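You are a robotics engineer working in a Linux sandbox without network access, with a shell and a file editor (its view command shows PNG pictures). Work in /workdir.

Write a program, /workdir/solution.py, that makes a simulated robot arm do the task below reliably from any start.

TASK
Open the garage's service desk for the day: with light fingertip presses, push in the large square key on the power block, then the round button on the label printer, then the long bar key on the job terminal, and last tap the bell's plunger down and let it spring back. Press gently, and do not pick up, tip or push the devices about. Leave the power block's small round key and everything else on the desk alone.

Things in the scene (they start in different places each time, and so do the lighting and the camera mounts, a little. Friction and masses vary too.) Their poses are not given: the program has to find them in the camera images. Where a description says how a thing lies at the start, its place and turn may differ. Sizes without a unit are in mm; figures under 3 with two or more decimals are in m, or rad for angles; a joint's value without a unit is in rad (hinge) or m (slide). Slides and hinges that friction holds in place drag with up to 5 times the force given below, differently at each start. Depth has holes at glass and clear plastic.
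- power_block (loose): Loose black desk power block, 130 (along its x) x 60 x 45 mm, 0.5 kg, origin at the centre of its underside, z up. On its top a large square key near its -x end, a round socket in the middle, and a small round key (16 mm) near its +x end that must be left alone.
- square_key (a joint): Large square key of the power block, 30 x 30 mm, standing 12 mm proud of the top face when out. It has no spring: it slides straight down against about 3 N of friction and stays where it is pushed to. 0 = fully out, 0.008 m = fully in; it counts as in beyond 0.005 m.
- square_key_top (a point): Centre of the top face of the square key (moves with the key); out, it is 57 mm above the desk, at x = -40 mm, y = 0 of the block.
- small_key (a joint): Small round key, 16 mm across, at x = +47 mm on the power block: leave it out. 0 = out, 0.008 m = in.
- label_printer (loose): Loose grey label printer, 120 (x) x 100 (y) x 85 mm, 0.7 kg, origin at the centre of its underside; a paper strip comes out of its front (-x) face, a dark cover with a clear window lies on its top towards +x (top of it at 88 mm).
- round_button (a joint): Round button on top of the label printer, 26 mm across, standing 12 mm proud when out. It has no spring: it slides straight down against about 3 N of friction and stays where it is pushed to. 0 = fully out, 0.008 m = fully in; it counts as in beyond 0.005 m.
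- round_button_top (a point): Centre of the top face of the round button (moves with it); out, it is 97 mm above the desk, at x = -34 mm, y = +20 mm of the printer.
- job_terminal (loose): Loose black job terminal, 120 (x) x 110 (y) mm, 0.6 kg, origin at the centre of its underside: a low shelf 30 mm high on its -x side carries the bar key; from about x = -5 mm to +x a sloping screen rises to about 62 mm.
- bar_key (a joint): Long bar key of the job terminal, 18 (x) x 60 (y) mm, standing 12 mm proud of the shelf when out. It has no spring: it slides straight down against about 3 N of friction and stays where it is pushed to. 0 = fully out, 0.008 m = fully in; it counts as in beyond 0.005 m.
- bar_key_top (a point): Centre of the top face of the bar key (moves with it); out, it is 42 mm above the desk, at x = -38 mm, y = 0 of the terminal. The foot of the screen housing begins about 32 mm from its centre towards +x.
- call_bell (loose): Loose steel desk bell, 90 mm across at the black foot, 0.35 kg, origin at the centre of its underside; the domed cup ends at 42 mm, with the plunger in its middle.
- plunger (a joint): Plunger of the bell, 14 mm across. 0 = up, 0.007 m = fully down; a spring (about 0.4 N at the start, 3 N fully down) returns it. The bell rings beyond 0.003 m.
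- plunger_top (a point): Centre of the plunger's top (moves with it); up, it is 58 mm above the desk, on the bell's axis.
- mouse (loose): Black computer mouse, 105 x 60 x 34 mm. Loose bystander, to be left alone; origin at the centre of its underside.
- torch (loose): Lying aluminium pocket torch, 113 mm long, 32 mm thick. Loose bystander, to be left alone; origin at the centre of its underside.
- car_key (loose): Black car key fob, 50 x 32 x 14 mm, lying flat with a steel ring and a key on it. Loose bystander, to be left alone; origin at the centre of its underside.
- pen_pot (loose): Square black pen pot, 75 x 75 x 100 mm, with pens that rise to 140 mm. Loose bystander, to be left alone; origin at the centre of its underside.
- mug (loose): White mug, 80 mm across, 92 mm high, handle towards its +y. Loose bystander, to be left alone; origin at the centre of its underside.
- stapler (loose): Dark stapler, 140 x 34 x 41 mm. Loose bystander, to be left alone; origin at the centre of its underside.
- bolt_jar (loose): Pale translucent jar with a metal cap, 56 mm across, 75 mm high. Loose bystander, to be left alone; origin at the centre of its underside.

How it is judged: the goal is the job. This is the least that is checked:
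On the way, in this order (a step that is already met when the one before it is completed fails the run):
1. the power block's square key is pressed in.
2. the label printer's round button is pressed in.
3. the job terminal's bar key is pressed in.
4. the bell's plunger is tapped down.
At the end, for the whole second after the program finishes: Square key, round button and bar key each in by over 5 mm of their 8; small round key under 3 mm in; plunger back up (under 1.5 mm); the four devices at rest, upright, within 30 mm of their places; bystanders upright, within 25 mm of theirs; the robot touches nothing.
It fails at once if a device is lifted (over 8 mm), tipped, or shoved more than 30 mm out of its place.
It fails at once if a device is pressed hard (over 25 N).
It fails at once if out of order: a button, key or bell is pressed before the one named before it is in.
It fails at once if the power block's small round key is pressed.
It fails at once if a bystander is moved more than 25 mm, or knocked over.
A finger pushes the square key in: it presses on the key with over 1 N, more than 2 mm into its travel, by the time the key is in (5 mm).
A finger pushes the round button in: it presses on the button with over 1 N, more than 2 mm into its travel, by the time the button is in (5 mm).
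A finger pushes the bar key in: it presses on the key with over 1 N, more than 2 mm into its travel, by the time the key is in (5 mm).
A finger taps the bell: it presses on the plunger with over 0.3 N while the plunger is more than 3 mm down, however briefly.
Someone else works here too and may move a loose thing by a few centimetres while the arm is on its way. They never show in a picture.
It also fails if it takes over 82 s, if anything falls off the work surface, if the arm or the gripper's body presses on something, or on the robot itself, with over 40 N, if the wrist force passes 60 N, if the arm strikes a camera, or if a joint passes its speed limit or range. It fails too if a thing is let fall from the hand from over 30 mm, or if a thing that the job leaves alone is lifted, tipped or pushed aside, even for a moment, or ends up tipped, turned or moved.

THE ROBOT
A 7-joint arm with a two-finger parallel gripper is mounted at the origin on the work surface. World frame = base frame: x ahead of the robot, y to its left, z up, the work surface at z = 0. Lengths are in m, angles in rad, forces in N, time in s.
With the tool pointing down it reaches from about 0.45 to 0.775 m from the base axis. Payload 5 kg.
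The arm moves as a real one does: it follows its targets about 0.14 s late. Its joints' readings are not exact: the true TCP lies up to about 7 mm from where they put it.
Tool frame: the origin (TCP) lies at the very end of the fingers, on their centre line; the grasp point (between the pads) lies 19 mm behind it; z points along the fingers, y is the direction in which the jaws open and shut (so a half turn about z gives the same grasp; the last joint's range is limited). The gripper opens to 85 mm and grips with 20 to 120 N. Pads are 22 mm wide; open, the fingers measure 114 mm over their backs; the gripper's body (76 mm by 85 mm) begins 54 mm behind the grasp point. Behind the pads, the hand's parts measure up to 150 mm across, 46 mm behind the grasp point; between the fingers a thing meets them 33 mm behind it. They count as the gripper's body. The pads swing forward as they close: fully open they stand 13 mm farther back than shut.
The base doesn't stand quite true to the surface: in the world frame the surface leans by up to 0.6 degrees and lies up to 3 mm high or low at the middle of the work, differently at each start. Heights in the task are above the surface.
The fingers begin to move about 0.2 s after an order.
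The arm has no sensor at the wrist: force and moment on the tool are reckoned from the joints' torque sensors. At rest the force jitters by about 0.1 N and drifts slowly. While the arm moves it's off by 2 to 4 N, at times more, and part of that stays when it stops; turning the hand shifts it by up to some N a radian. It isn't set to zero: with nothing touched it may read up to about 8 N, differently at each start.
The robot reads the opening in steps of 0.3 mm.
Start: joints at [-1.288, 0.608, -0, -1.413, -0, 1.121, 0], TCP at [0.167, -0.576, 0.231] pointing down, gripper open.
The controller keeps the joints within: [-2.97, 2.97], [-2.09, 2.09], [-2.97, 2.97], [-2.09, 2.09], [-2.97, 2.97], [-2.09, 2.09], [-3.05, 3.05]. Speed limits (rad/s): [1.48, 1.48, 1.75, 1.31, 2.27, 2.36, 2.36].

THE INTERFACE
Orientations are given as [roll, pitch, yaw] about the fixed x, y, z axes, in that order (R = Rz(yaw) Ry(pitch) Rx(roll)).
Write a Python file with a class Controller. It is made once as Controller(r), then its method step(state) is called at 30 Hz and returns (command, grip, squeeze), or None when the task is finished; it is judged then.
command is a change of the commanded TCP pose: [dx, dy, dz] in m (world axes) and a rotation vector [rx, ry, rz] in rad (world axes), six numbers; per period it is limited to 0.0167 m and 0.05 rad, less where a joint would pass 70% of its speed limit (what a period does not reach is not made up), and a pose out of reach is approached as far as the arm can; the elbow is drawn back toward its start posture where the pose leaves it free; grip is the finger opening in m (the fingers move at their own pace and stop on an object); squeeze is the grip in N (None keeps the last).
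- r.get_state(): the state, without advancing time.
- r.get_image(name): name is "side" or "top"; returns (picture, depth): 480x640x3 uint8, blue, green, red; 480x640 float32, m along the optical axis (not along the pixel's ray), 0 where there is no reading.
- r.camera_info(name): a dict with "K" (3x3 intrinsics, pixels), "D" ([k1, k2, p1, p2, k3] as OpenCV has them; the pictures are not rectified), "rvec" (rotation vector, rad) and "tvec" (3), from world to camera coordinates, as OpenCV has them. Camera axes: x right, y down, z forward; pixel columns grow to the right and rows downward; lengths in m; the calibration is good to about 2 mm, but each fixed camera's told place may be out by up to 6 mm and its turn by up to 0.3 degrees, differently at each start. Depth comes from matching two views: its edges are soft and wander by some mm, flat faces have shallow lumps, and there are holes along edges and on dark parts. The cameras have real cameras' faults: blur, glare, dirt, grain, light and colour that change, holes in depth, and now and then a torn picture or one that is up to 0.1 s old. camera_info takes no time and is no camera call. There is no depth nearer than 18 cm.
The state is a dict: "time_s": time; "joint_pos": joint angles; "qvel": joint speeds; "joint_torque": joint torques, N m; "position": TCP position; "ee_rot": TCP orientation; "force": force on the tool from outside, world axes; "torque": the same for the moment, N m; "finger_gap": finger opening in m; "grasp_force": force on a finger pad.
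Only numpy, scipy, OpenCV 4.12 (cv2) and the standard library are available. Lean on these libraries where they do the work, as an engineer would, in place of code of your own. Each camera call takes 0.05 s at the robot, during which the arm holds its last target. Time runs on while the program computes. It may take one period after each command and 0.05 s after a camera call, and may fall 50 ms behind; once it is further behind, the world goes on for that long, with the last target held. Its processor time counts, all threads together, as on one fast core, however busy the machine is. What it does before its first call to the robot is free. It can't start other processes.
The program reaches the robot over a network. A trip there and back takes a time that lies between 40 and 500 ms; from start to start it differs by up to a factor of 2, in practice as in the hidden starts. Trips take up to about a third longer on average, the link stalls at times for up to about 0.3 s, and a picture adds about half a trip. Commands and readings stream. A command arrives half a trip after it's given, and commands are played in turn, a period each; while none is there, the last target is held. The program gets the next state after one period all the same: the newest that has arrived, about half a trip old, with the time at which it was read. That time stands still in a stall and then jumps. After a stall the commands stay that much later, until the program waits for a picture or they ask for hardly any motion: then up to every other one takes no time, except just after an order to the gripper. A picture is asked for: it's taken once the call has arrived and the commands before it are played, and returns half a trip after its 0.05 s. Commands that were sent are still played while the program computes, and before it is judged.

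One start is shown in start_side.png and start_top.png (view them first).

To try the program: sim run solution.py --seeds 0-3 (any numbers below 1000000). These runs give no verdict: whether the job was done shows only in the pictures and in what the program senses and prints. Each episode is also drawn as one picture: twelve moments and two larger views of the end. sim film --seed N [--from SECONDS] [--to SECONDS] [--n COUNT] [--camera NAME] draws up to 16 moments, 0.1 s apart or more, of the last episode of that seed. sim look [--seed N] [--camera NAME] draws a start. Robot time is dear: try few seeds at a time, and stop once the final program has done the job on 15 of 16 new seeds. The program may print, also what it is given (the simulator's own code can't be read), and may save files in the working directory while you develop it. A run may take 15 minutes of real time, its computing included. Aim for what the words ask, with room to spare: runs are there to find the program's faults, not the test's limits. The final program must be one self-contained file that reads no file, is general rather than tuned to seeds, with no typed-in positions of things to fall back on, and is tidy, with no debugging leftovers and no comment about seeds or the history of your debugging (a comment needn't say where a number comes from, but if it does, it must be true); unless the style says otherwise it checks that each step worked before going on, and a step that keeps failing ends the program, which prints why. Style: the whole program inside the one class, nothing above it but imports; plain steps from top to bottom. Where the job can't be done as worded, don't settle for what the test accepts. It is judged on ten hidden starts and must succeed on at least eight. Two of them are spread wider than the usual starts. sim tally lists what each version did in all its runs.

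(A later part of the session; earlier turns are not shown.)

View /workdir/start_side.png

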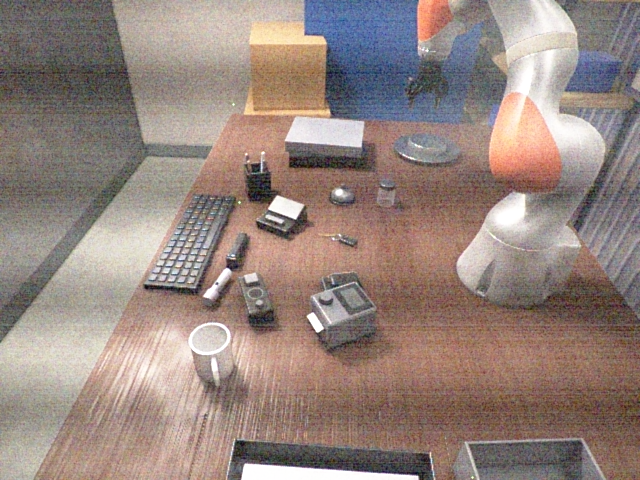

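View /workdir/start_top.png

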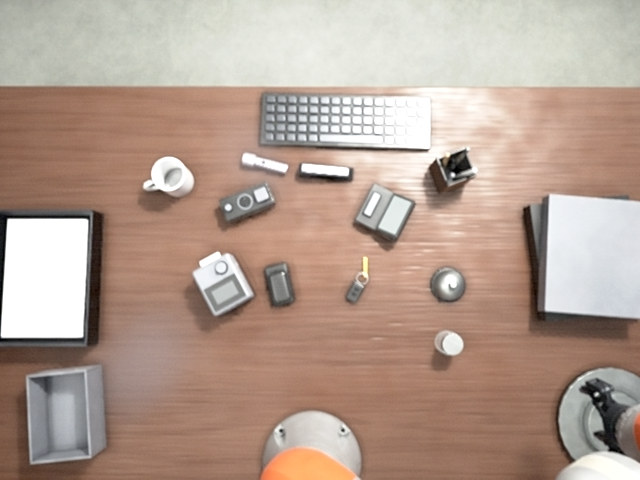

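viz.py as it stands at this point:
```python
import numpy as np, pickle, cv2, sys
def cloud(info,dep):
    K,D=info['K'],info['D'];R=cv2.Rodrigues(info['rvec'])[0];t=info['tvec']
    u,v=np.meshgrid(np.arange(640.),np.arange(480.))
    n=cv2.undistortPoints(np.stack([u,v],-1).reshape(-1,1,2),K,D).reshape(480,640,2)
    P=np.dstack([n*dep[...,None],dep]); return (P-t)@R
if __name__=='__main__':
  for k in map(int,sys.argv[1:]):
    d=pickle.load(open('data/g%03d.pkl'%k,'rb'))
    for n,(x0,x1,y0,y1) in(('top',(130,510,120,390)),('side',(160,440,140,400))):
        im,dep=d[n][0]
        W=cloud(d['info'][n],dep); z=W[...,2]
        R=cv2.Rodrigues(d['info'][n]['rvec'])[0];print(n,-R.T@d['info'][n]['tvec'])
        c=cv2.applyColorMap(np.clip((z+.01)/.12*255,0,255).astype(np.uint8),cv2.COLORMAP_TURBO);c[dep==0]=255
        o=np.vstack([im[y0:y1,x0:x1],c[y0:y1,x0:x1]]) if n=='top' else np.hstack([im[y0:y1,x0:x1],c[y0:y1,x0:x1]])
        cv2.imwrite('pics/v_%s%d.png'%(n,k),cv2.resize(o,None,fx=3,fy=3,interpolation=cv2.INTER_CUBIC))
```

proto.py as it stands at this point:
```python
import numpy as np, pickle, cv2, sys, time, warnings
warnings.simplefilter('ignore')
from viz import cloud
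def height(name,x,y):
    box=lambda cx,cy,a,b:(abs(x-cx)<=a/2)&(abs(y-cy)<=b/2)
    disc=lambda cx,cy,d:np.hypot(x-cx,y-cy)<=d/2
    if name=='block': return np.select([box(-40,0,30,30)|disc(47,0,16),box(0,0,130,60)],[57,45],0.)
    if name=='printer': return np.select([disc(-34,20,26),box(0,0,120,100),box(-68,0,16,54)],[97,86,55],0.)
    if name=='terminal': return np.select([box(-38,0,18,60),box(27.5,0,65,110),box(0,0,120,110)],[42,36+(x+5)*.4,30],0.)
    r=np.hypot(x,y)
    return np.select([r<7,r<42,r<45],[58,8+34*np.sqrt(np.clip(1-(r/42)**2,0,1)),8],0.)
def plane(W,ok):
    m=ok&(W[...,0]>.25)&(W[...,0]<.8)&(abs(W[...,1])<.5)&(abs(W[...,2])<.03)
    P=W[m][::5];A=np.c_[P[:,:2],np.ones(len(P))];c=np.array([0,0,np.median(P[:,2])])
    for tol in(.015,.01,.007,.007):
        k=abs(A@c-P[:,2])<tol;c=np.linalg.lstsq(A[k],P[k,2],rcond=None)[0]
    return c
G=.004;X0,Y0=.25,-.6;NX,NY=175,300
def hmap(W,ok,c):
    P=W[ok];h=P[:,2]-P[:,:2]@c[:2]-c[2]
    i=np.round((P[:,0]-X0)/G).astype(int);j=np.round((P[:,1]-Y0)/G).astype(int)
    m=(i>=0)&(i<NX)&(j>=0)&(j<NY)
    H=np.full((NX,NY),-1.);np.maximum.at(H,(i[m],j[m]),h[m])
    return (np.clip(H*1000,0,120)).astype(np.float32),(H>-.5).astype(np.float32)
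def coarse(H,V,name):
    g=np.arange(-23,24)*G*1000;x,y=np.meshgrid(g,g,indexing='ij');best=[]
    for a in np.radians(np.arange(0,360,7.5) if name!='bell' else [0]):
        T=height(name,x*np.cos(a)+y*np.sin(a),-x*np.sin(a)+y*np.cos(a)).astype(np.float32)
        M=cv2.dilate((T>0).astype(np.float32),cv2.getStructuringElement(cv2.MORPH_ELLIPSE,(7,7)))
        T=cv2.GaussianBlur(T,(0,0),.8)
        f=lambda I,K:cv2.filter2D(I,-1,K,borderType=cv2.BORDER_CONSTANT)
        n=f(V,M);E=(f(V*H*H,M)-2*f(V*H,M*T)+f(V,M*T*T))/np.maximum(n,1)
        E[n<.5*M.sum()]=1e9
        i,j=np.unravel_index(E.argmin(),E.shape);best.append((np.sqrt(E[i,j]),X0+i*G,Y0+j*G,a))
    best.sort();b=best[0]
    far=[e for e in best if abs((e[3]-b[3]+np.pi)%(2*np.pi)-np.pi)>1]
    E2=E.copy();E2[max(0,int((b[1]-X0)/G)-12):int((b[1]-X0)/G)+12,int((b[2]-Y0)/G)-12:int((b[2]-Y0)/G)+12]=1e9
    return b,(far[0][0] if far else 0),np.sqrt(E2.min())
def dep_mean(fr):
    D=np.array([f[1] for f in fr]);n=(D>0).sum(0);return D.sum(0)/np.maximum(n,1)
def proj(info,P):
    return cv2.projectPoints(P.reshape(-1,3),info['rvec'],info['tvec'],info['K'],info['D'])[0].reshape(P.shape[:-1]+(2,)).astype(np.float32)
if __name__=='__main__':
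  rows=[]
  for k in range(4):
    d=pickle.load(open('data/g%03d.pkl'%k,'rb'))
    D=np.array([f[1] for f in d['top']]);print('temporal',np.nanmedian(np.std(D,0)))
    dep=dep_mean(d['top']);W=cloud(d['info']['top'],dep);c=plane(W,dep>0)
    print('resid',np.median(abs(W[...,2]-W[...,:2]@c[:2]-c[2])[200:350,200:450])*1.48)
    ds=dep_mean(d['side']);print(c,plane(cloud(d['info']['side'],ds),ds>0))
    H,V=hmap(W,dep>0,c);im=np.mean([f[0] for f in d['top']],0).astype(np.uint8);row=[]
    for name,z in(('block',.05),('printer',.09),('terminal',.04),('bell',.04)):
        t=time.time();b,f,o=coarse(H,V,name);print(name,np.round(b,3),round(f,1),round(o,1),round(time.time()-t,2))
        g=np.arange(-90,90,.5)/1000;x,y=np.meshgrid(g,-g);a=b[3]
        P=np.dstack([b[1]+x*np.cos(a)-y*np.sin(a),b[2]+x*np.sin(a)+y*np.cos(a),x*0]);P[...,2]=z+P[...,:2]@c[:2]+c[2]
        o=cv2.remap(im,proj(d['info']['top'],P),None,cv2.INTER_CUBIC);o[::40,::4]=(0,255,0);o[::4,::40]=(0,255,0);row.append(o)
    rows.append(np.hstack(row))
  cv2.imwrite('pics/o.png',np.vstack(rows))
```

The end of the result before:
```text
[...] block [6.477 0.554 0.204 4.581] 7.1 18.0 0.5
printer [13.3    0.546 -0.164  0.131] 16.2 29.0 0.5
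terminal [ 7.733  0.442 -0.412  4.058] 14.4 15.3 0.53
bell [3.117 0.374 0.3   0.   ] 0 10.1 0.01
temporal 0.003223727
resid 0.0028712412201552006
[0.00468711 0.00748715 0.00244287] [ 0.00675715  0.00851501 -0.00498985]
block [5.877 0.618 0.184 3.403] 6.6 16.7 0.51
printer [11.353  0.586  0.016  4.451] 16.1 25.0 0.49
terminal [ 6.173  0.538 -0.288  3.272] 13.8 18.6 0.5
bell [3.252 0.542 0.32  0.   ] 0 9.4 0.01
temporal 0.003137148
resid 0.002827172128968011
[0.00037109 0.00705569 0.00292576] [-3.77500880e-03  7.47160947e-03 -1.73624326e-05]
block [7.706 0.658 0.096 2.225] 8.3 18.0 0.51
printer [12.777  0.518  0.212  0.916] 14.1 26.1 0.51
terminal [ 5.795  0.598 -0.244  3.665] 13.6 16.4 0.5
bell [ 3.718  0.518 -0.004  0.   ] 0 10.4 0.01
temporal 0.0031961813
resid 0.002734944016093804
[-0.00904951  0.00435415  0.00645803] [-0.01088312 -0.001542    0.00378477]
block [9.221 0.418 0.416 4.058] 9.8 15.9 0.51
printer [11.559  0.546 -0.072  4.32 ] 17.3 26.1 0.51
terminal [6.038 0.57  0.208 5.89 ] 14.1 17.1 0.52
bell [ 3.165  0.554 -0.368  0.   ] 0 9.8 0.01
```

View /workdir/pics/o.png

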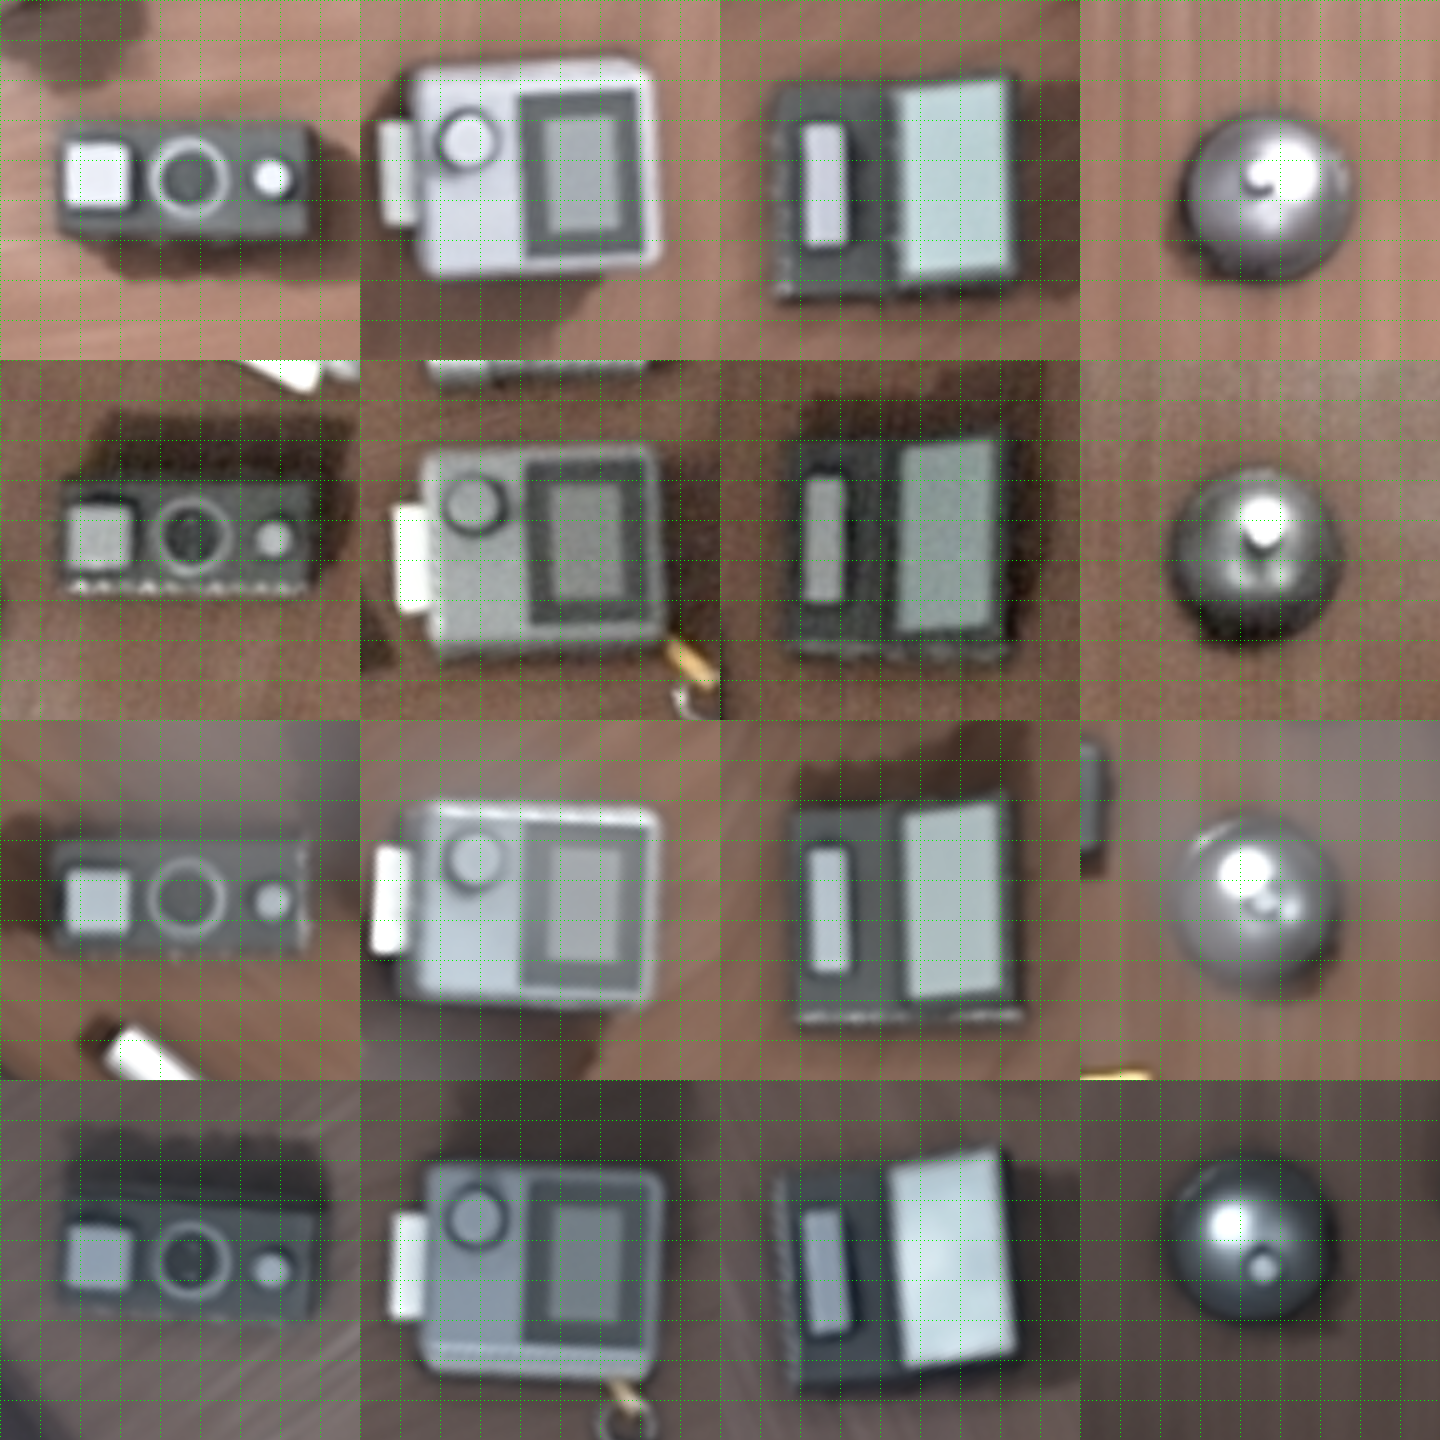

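```bash
cd /workdir; python3 - <<'E'
p=open('proto.py').read().split("if __name__")[0].replace("from viz import cloud\n","")
v=open('viz.py').read().split("if __name__")[0]
open('exp1.py','w').write(v+p+'''
import os
from scipy.spatial.transform import Rotation as Ro
KEY={'block':(-.04,0,.057),'printer':(-.034,.02,.097),'terminal':(-.038,0,.042),'bell':(0,0,.058)}
class Controller:
    def __init__(s,r):
        s.r=r;s.g=s.run();s.log=[];s.pics=[];s.tag=''
    def step(s,st):
        s.st=st
        c=next(s.g,None)
        if c is None:
            pickle.dump(dict(log=s.log,pics=s.pics,info=s.info),open('data/e%03d.pkl'%len(os.listdir('data')),'wb'));return None
        s.log.append((s.tag,st,s.p.copy()))
        return c,0.,60.
    def go(s,p,yaw=None,v=.3):
        p=np.array(p,float);yaw=s.yaw if yaw is None else yaw
        a=np.array([np.hypot(*s.p[:2]),np.arctan2(s.p[1],s.p[0]),s.p[2],s.yaw]);b=np.array([np.hypot(*p[:2]),np.arctan2(p[1],p[0]),p[2],yaw])
        d=b-a;L=np.linalg.norm([d[0],d[1]*max(a[0],b[0]),d[2]]);n=int(30*max(L/v*1.57,abs(d[3])/1.*1.57,.3))+1
        for i in range(1,n+1):
            q=a+d*(1-np.cos(np.pi*i/n))/2;x=np.array([q[0]*np.cos(q[1]),q[0]*np.sin(q[1]),q[2]])
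            c=np.r_[x-s.p,0,0,q[3]-s.yaw];s.p=x;s.yaw=q[3];yield c
    def wait(s,n):
        for i in range(n): yield np.zeros(6)
    def snap(s,tag,n=2):
        d={c:[s.r.get_image(c) for i in range(n)] for c in('top','side')};d['st']=s.r.get_state();d['tag']=tag;d['cmd']=s.p.copy();s.pics.append(d);return d
    def run(s):
        s.info={n:s.r.camera_info(n) for n in('top','side')}
        s.p=s.st['position'].copy();s.yaw=s.st['ee_rot'][2]
        yield from s.wait(2)
        d=s.snap('start',3);dep=dep_mean(d['top']);W=cloud(s.info['top'],dep);c=plane(W,dep>0);H,V=hmap(W,dep>0,c)
        T={}
        for n,k in KEY.items():
            b=coarse(H,V,n)[0];a=b[3];x=b[1]+k[0]*np.cos(a)-k[1]*np.sin(a);y=b[2]+k[0]*np.sin(a)+k[1]*np.cos(a)
            T[n]=np.array([x,y,k[2]+c@[x,y,1]]);print(n,b,T[n])
        for (n,t),yaw in zip(T.items(),(0,-np.pi/2,0,-np.pi/2)):
            s.tag='move'
            yield from s.go([t[0],t[1],.19],yaw,.4);yield from s.wait(8);s.snap(n+'high',1)
            yield from s.go(t+[0,0,.03]);yield from s.wait(15);s.snap(n+'low')
            yield from s.go(t+[0,0,.012]);s.tag=n;yield from s.wait(20)
            f0=s.st['force'][2]
            while s.p[2]>t[2]-.02 and s.st['force'][2]-f0<(14 if n!='bell' else 6):
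                s.p[2]-=.0002;yield np.array([0,0,-.0002,0,0,0])
            yield from s.wait(20);s.snap(n+'press',1)
            yield from s.go(t+[0,0,.02],v=.03);yield from s.wait(15);s.tag='move'
            yield from s.go([t[0],t[1],.19])
''')
E
sim run exp1.py --seeds 0; ls data pics
```

```text
seed 0: stopped at 25.26 s: the force at the wrist passed 60 N (25.26 s, 1.68 s of it while the program computed)
  peaks (forces smoothed over 0.04 s; joint_speed as a share of its limit): {'wrist_N': 61.39, 'joint_speed': 0.46}
  printed:
    block (np.float32(7.98601), np.float64(0.658), np.float64(0.09600000000000009), np.float64(2.2252947962927703)) [0.68235046 0.06426587 0.06068398]
    printer (np.float32(14.021543), np.float64(0.518), np.float64(0.21200000000000008), np.float64(0.9162978572970231)) [0.48143504 0.19720122 0.10145759]
    terminal (np.float32(6.1624765), np.float64(0.5940000000000001), np.float64(-0.244), np.float64(3.6651914291880923)) [ 0.62690897 -0.225       0.04363963]
    bell (np.float32(3.5582588), np.float64(0.518), np.float64(-0.0040000000000000036), np.float64(0.0)) [ 0.518      -0.004       0.06109067]
seed 0 drawn, picture: /workdir/pics/film_5_0.png
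1 run
data:
g000.pkl
g001.pkl
g002.pkl
g003.pkl

pics:
film_5_0.png
o.png
v_side0.png
v_side1.png
v_side2.png
v_side3.png
v_top0.png
v_top1.png
v_top2.png
v_top3.png
```

View /workdir/pics/film_5_0.png

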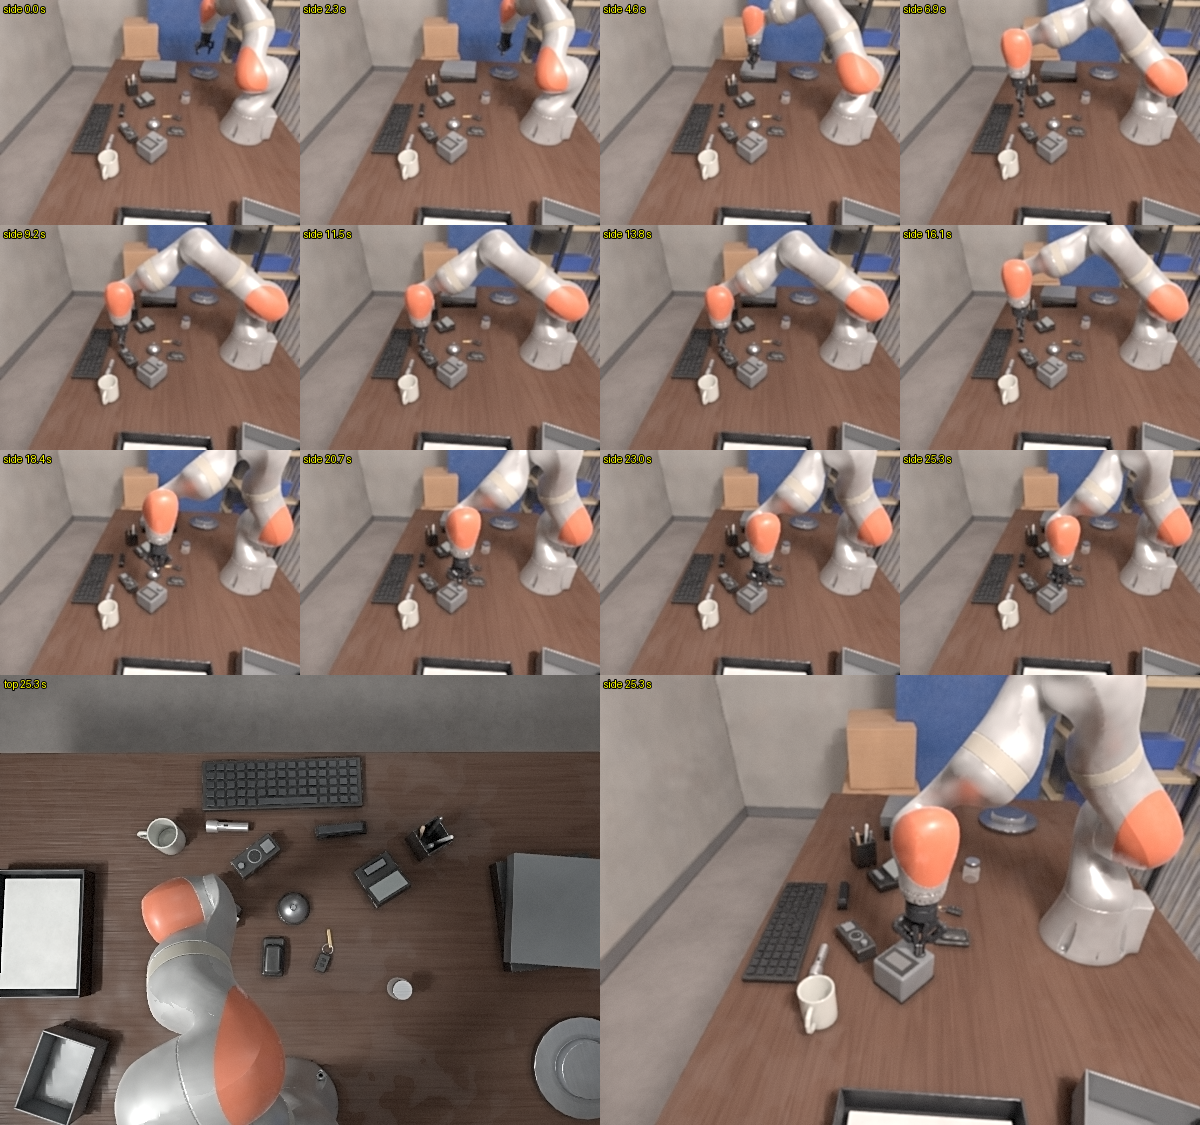

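```bash
cd /workdir; python3 - <<'E'
s=open('exp1.py').read()
s=s.replace("""            pickle.dump(dict(log=s.log,pics=s.pics,info=s.info),open('data/e%03d.pkl'%len(os.listdir('data')),'wb'));return None""","            return None")
s=s.replace("s.log.append((s.tag,st,s.p.copy()))","pickle.dump(('log',s.tag,st,s.p.copy()),s.f);s.f.flush()")
s=s.replace("s.tag=''","s.tag='';s.f=open('data/e%d.pkl'%(abs(r.camera_info('top')['tvec'][0])*1e6),'wb');print(s.f.name)")
s=s.replace("s.pics.append(d)","d['info']=s.info;pickle.dump(('pic',d),s.f)")
s=s.replace("t+[0,0,.012]","t+[0,0,.008]").replace("s.p[2]-=.0002;yield np.array([0,0,-.0002,0,0,0])","s.p[2]-=.00006;yield np.array([0,0,-.00006,0,0,0])")
s=s.replace("yield from s.wait(8);s.snap(n+'high',1)","").replace("v=.03","v=.05")
open('exp1.py','w').write(s)
E
sim run exp1.py --seeds 0; cat > ld.py <<'E'
import pickle,numpy as np
def load(fn):
    f=open(fn,'rb');L=[];P=[]
    while True:
        try:e=pickle.load(f)
        except Exception:break
        (L.append(e[1:]) if e[0]=='log' else P.append(e[1]))
    return L,P
E
ls data; python3 -c "import matplotlib"
```

```text
seed 0: ran (69.19 s, 1.83 s of it while the program computed)
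  peaks (forces smoothed over 0.04 s; joint_speed as a share of its limit): {'wrist_N': 23.98, 'joint_speed': 0.59}
  printed:
    data/e17628.pkl
    block (np.float32(7.98601), np.float64(0.658), np.float64(0.09600000000000009), np.float64(2.2252947962927703)) [0.68235046 0.06426587 0.06068398]
    printer (np.float32(14.021543), np.float64(0.518), np.float64(0.21200000000000008), np.float64(0.9162978572970231)) [0.48143504 0.19720122 0.10145759]
    terminal (np.float32(6.1624765), np.float64(0.5940000000000001), np.float64(-0.244), np.float64(3.6651914291880923)) [ 0.62690897 -0.225       0.04363963]
    bell (np.float32(3.5582588), np.float64(0.518), np.float64(-0.0040000000000000036), np.float64(0.0)) [ 0.518      -0.004       0.06109067]
seed 0 drawn, picture: /workdir/pics/film_6_0.png
1 run
e17628.pkl
g000.pkl
g001.pkl
g002.pkl
g003.pkl
Traceback (most recent call last):
  File "<string>", line 1, in <module>
    import matplotlib
ModuleNotFoundError: No module named 'matplotlib'
```

```bash
cd /workdir; cat > a1.py <<'E'
from ld import *; from proto import *
L,P=load(sys.argv[1])
def plot(series,W=1500,H=300,ylim=None):
    im=np.full((H,W,3),255,np.uint8);t0=min(s[0].min() for s in series);t1=max(s[0].max() for s in series)
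    lo,hi=ylim
    for y in np.arange(lo,hi,5):
        yy=int(H-(y-lo)/(hi-lo)*H);cv2.line(im,(0,yy),(W,yy),(220,220,220));cv2.putText(im,str(y),(0,yy),0,.4,(0,0,0))
    for t in np.arange(np.ceil(t0),t1):
        x=int((t-t0)/(t1-t0)*W);cv2.line(im,(x,0),(x,H),(220,220,220));cv2.putText(im,'%d'%t,(x,10),0,.4,(0,0,0))
    for t,y,c in series: cv2.polylines(im,[np.c_[(t-t0)/(t1-t0)*W,H-(y-lo)/(hi-lo)*H].astype(np.int32)],False,c,1,cv2.LINE_AA)
    return im
ims=[]
for n in('block','printer','terminal','bell'):
    l=[e for e in L if e[0]==n];t=np.array([e[1]['time_s'] for e in l]);F=np.array([e[1]['force'] for e in l]);z=np.array([e[1]['position'][2] for e in l]);c=np.array([e[2][2] for e in l])
    F-=F[15];ims.append(plot([(t,F[:,2],(0,0,255)),(t,F[:,0],(0,200,200)),(t,F[:,1],(200,200,0)),(t,(z-c[0])*1000+20,(0,150,0)),(t,(c-c[0])*1000+20,(255,0,0))],ylim=(-10,30)))
    i=F[:,2].argmax()
    print(n);
    for j in range(i-30,i+30,3):print(round(t[j],2),round(c[j]*1e3,2),round(z[j]*1e3,2),F[j].round(1),round(l[j][1]['finger_gap']*1e3,1))
cv2.imwrite('pics/o.png',np.vstack(ims))
rows=[]
for d in P[1:]:
    if 'low' not in d['tag']:continue
    row=[]
    for cam in('side','top'):
        u,v=proj(d['info'][cam],d['st']['position'][None])[0];im,dep=d[cam][0];z=cloud(d['info'][cam],dep)[...,2]
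        c=cv2.applyColorMap(np.clip((z+.01)/.25*255,0,255).astype(np.uint8),cv2.COLORMAP_TURBO);c[dep==0]=255
        for I in(im,c)[:2 if cam=='side' else 1]:
            M=np.array([[4.5,0,225-4.5*u],[0,4.5,250-4.5*v]]);o=cv2.warpAffine(I,M,(450,400),flags=cv2.INTER_CUBIC if I is im else 0);cv2.circle(o,(225,250),3,(0,0,255),1);row.append(o)
    rows.append(np.hstack(row))
cv2.imwrite('pics/o2.png',np.vstack(rows))
E
python3 a1.py data/e17628.pkl
```

View /workdir/pics/o.png

View /workdir/pics/o2.png

```text
block
16.27 55.42 55.97 [-1.3  0.6  3.4] 0.0
16.38 55.24 55.8 [-1.8  0.5  3.5] 0.0
16.4 55.06 55.76 [-1.8  0.5  3.4] 0.0
16.57 54.88 55.43 [-1.2  0.7  3.2] 0.0
16.68 54.7 55.25 [-1.4  0.7  3.2] 0.0
16.77 54.52 55.07 [-1.4  0.8  2.9] 0.0
16.88 54.34 54.96 [-2.5  0.5  7.1] 0.0
16.98 54.16 54.92 [-3.8  0.1 10.6] 0.0
17.08 54.04 54.87 [-4.9  0.2 14.3] 0.0
17.18 54.04 54.82 [-6.1 -0.  17.7] 0.0
17.27 54.04 54.78 [-6.8 -0.1 19.4] 0.0
17.38 54.04 54.79 [-6.  -0.1 19.1] 0.0
17.48 54.04 54.78 [-6.1 -0.1 19.2] 0.0
17.58 54.04 54.79 [-6.2 -0.2 19.3] 0.0
17.68 54.04 54.79 [-6.2 -0.1 19.3] 0.0
18.02 54.43 54.79 [-6.1 -0.1 19.3] 0.0
18.14 56.4 54.81 [-5.6 -0.  17.1] 0.0
18.23 59.8 55.01 [-2.2  0.1  4. ] 0.0
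18.34 64.18 56.27 [-0.2 -1.3 -2.2] 0.0
18.38 68.97 57.1 [-0.4 -0.9 -1.6] 0.0
printer
32.92 95.06 95.55 [ 1.1 -2.3  4.1] 0.0
33.02 94.88 95.36 [ 1.2 -2.1  4.2] 0.0
33.12 94.7 95.19 [ 1.2 -1.9  4.4] 0.0
33.21 94.52 95.03 [ 0.8 -2.3  7.5] 0.0
33.31 94.34 94.98 [-0.3 -2.8 12.7] 0.0
33.42 94.34 94.91 [-1.6 -3.4 19. ] 0.0
33.52 94.34 94.85 [-2.6 -3.7 22.5] 0.0
33.62 94.34 94.82 [-3.1 -3.9 24. ] 0.0
33.72 94.34 94.84 [-3.1 -4.  24.3] 0.0
33.83 94.34 94.83 [-3.2 -4.  24.5] 0.0
33.92 94.34 94.82 [-3.3 -4.1 24.6] 0.0
34.02 94.44 94.83 [-3.3 -4.  24.5] 0.0
34.38 95.89 94.83 [-2.8 -4.9 24.3] 0.0
34.39 98.91 94.83 [-2.8 -4.9 24.1] 0.0
34.6 103.09 95.11 [ 1.7 -2.5  2.4] 0.0
34.69 107.9 95.57 [ 1.5 -1.2  1.8] 0.0
34.8 112.71 97.76 [ 2.  -2.2  0.3] 0.0
34.9 116.89 101.22 [ 1.9 -2.  -1.1] 0.0
34.99 119.9 105.15 [ 2.4 -1.  -1.9] 0.0
35.1 121.36 110.19 [ 3.  -1.3 -2.2] 0.0
terminal
48.76 38.02 38.83 [-1.8  0.2 11.4] -0.0
48.86 37.84 38.65 [-1.8  0.4 11.7] -0.0
48.96 37.66 38.48 [-1.8  0.5 11.4] -0.0
49.06 37.48 38.27 [-1.9  0.6 11.6] -0.0
49.16 37.42 38.16 [-3.2  0.7 15.5] -0.0
49.27 37.42 38.12 [-4.2  1.1 19.1] -0.0
49.37 37.42 38.08 [-4.6  1.2 20.3] -0.0
49.46 37.42 38.09 [-4.7  1.1 20.5] -0.0
49.57 37.42 38.08 [-4.8  1.1 20.7] -0.0
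49.66 37.42 38.08 [-4.7  1.1 20.6] -0.0
49.77 37.42 38.08 [-4.8  1.1 20.8] -0.0
50.12 38.34 38.05 [-4.7  1.1 20.8] -0.0
50.22 40.97 38.14 [-3.1  0.4 15.9] 0.0
50.32 44.95 38.66 [ 1.6 -1.2 -0.7] 0.0
50.42 49.71 40.63 [ 1.7 -0.6 -1.9] 0.0
50.52 54.58 44.13 [ 1.4 -0.8 -2.8] 0.0
50.62 58.89 48.3 [ 1.2 -0.7 -2.4] 0.0
50.72 62.02 53.24 [ 1.4 -2.5 -2.5] 0.0
50.73 63.54 53.61 [ 1.5 -2.1 -2.3] 0.0
50.92 63.64 59.86 [ 1.1 -1.4 -2.2] 0.0
bell
64.54 55.53 56.05 [-0.5 -1.   2.7] 0.0
64.65 55.35 55.84 [-0.4 -1.   2.4] 0.0
64.75 55.17 55.69 [-0.7 -0.8  4.2] 0.0
64.86 55.05 55.54 [-1.4 -0.9  6.6] 0.0
64.95 55.05 55.42 [-1.8 -0.8  8.5] 0.0
65.06 55.05 55.31 [-2.2 -1.1  9.9] 0.0
65.16 55.05 55.26 [-2.3 -1.  10.4] 0.0
65.26 55.05 55.28 [-2.3 -1.  10.5] 0.0
65.36 55.05 55.28 [-2.3 -1.  10.6] 0.0
65.45 55.05 55.27 [-2.3 -1.  10.5] 0.0
65.92 55.46 55.27 [-2.3 -2.  10.6] 0.0
66.03 57.54 55.31 [-2.4 -2.  10. ] 0.0
66.13 61.09 55.77 [-0.5 -2.1  2.1] 0.0
66.22 65.63 57.24 [ 0.  -2.1  0.8] 0.0
66.32 70.51 60.22 [ 0.4 -1.8  0.3] 0.0
66.43 75.05 64.61 [ 0.7 -0.5 -2.3] 0.0
66.53 78.6 69.21 [ 0.8 -0.6 -3.1] 0.0
66.62 80.68 72.95 [ 0.6 -0.3 -3.6] 0.0
66.72 81.09 77.03 [ 1.3 -1.  -3. ] 0.0
66.82 81.09 79.52 [ 0.8 -0.8 -3.5] 0.0
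```

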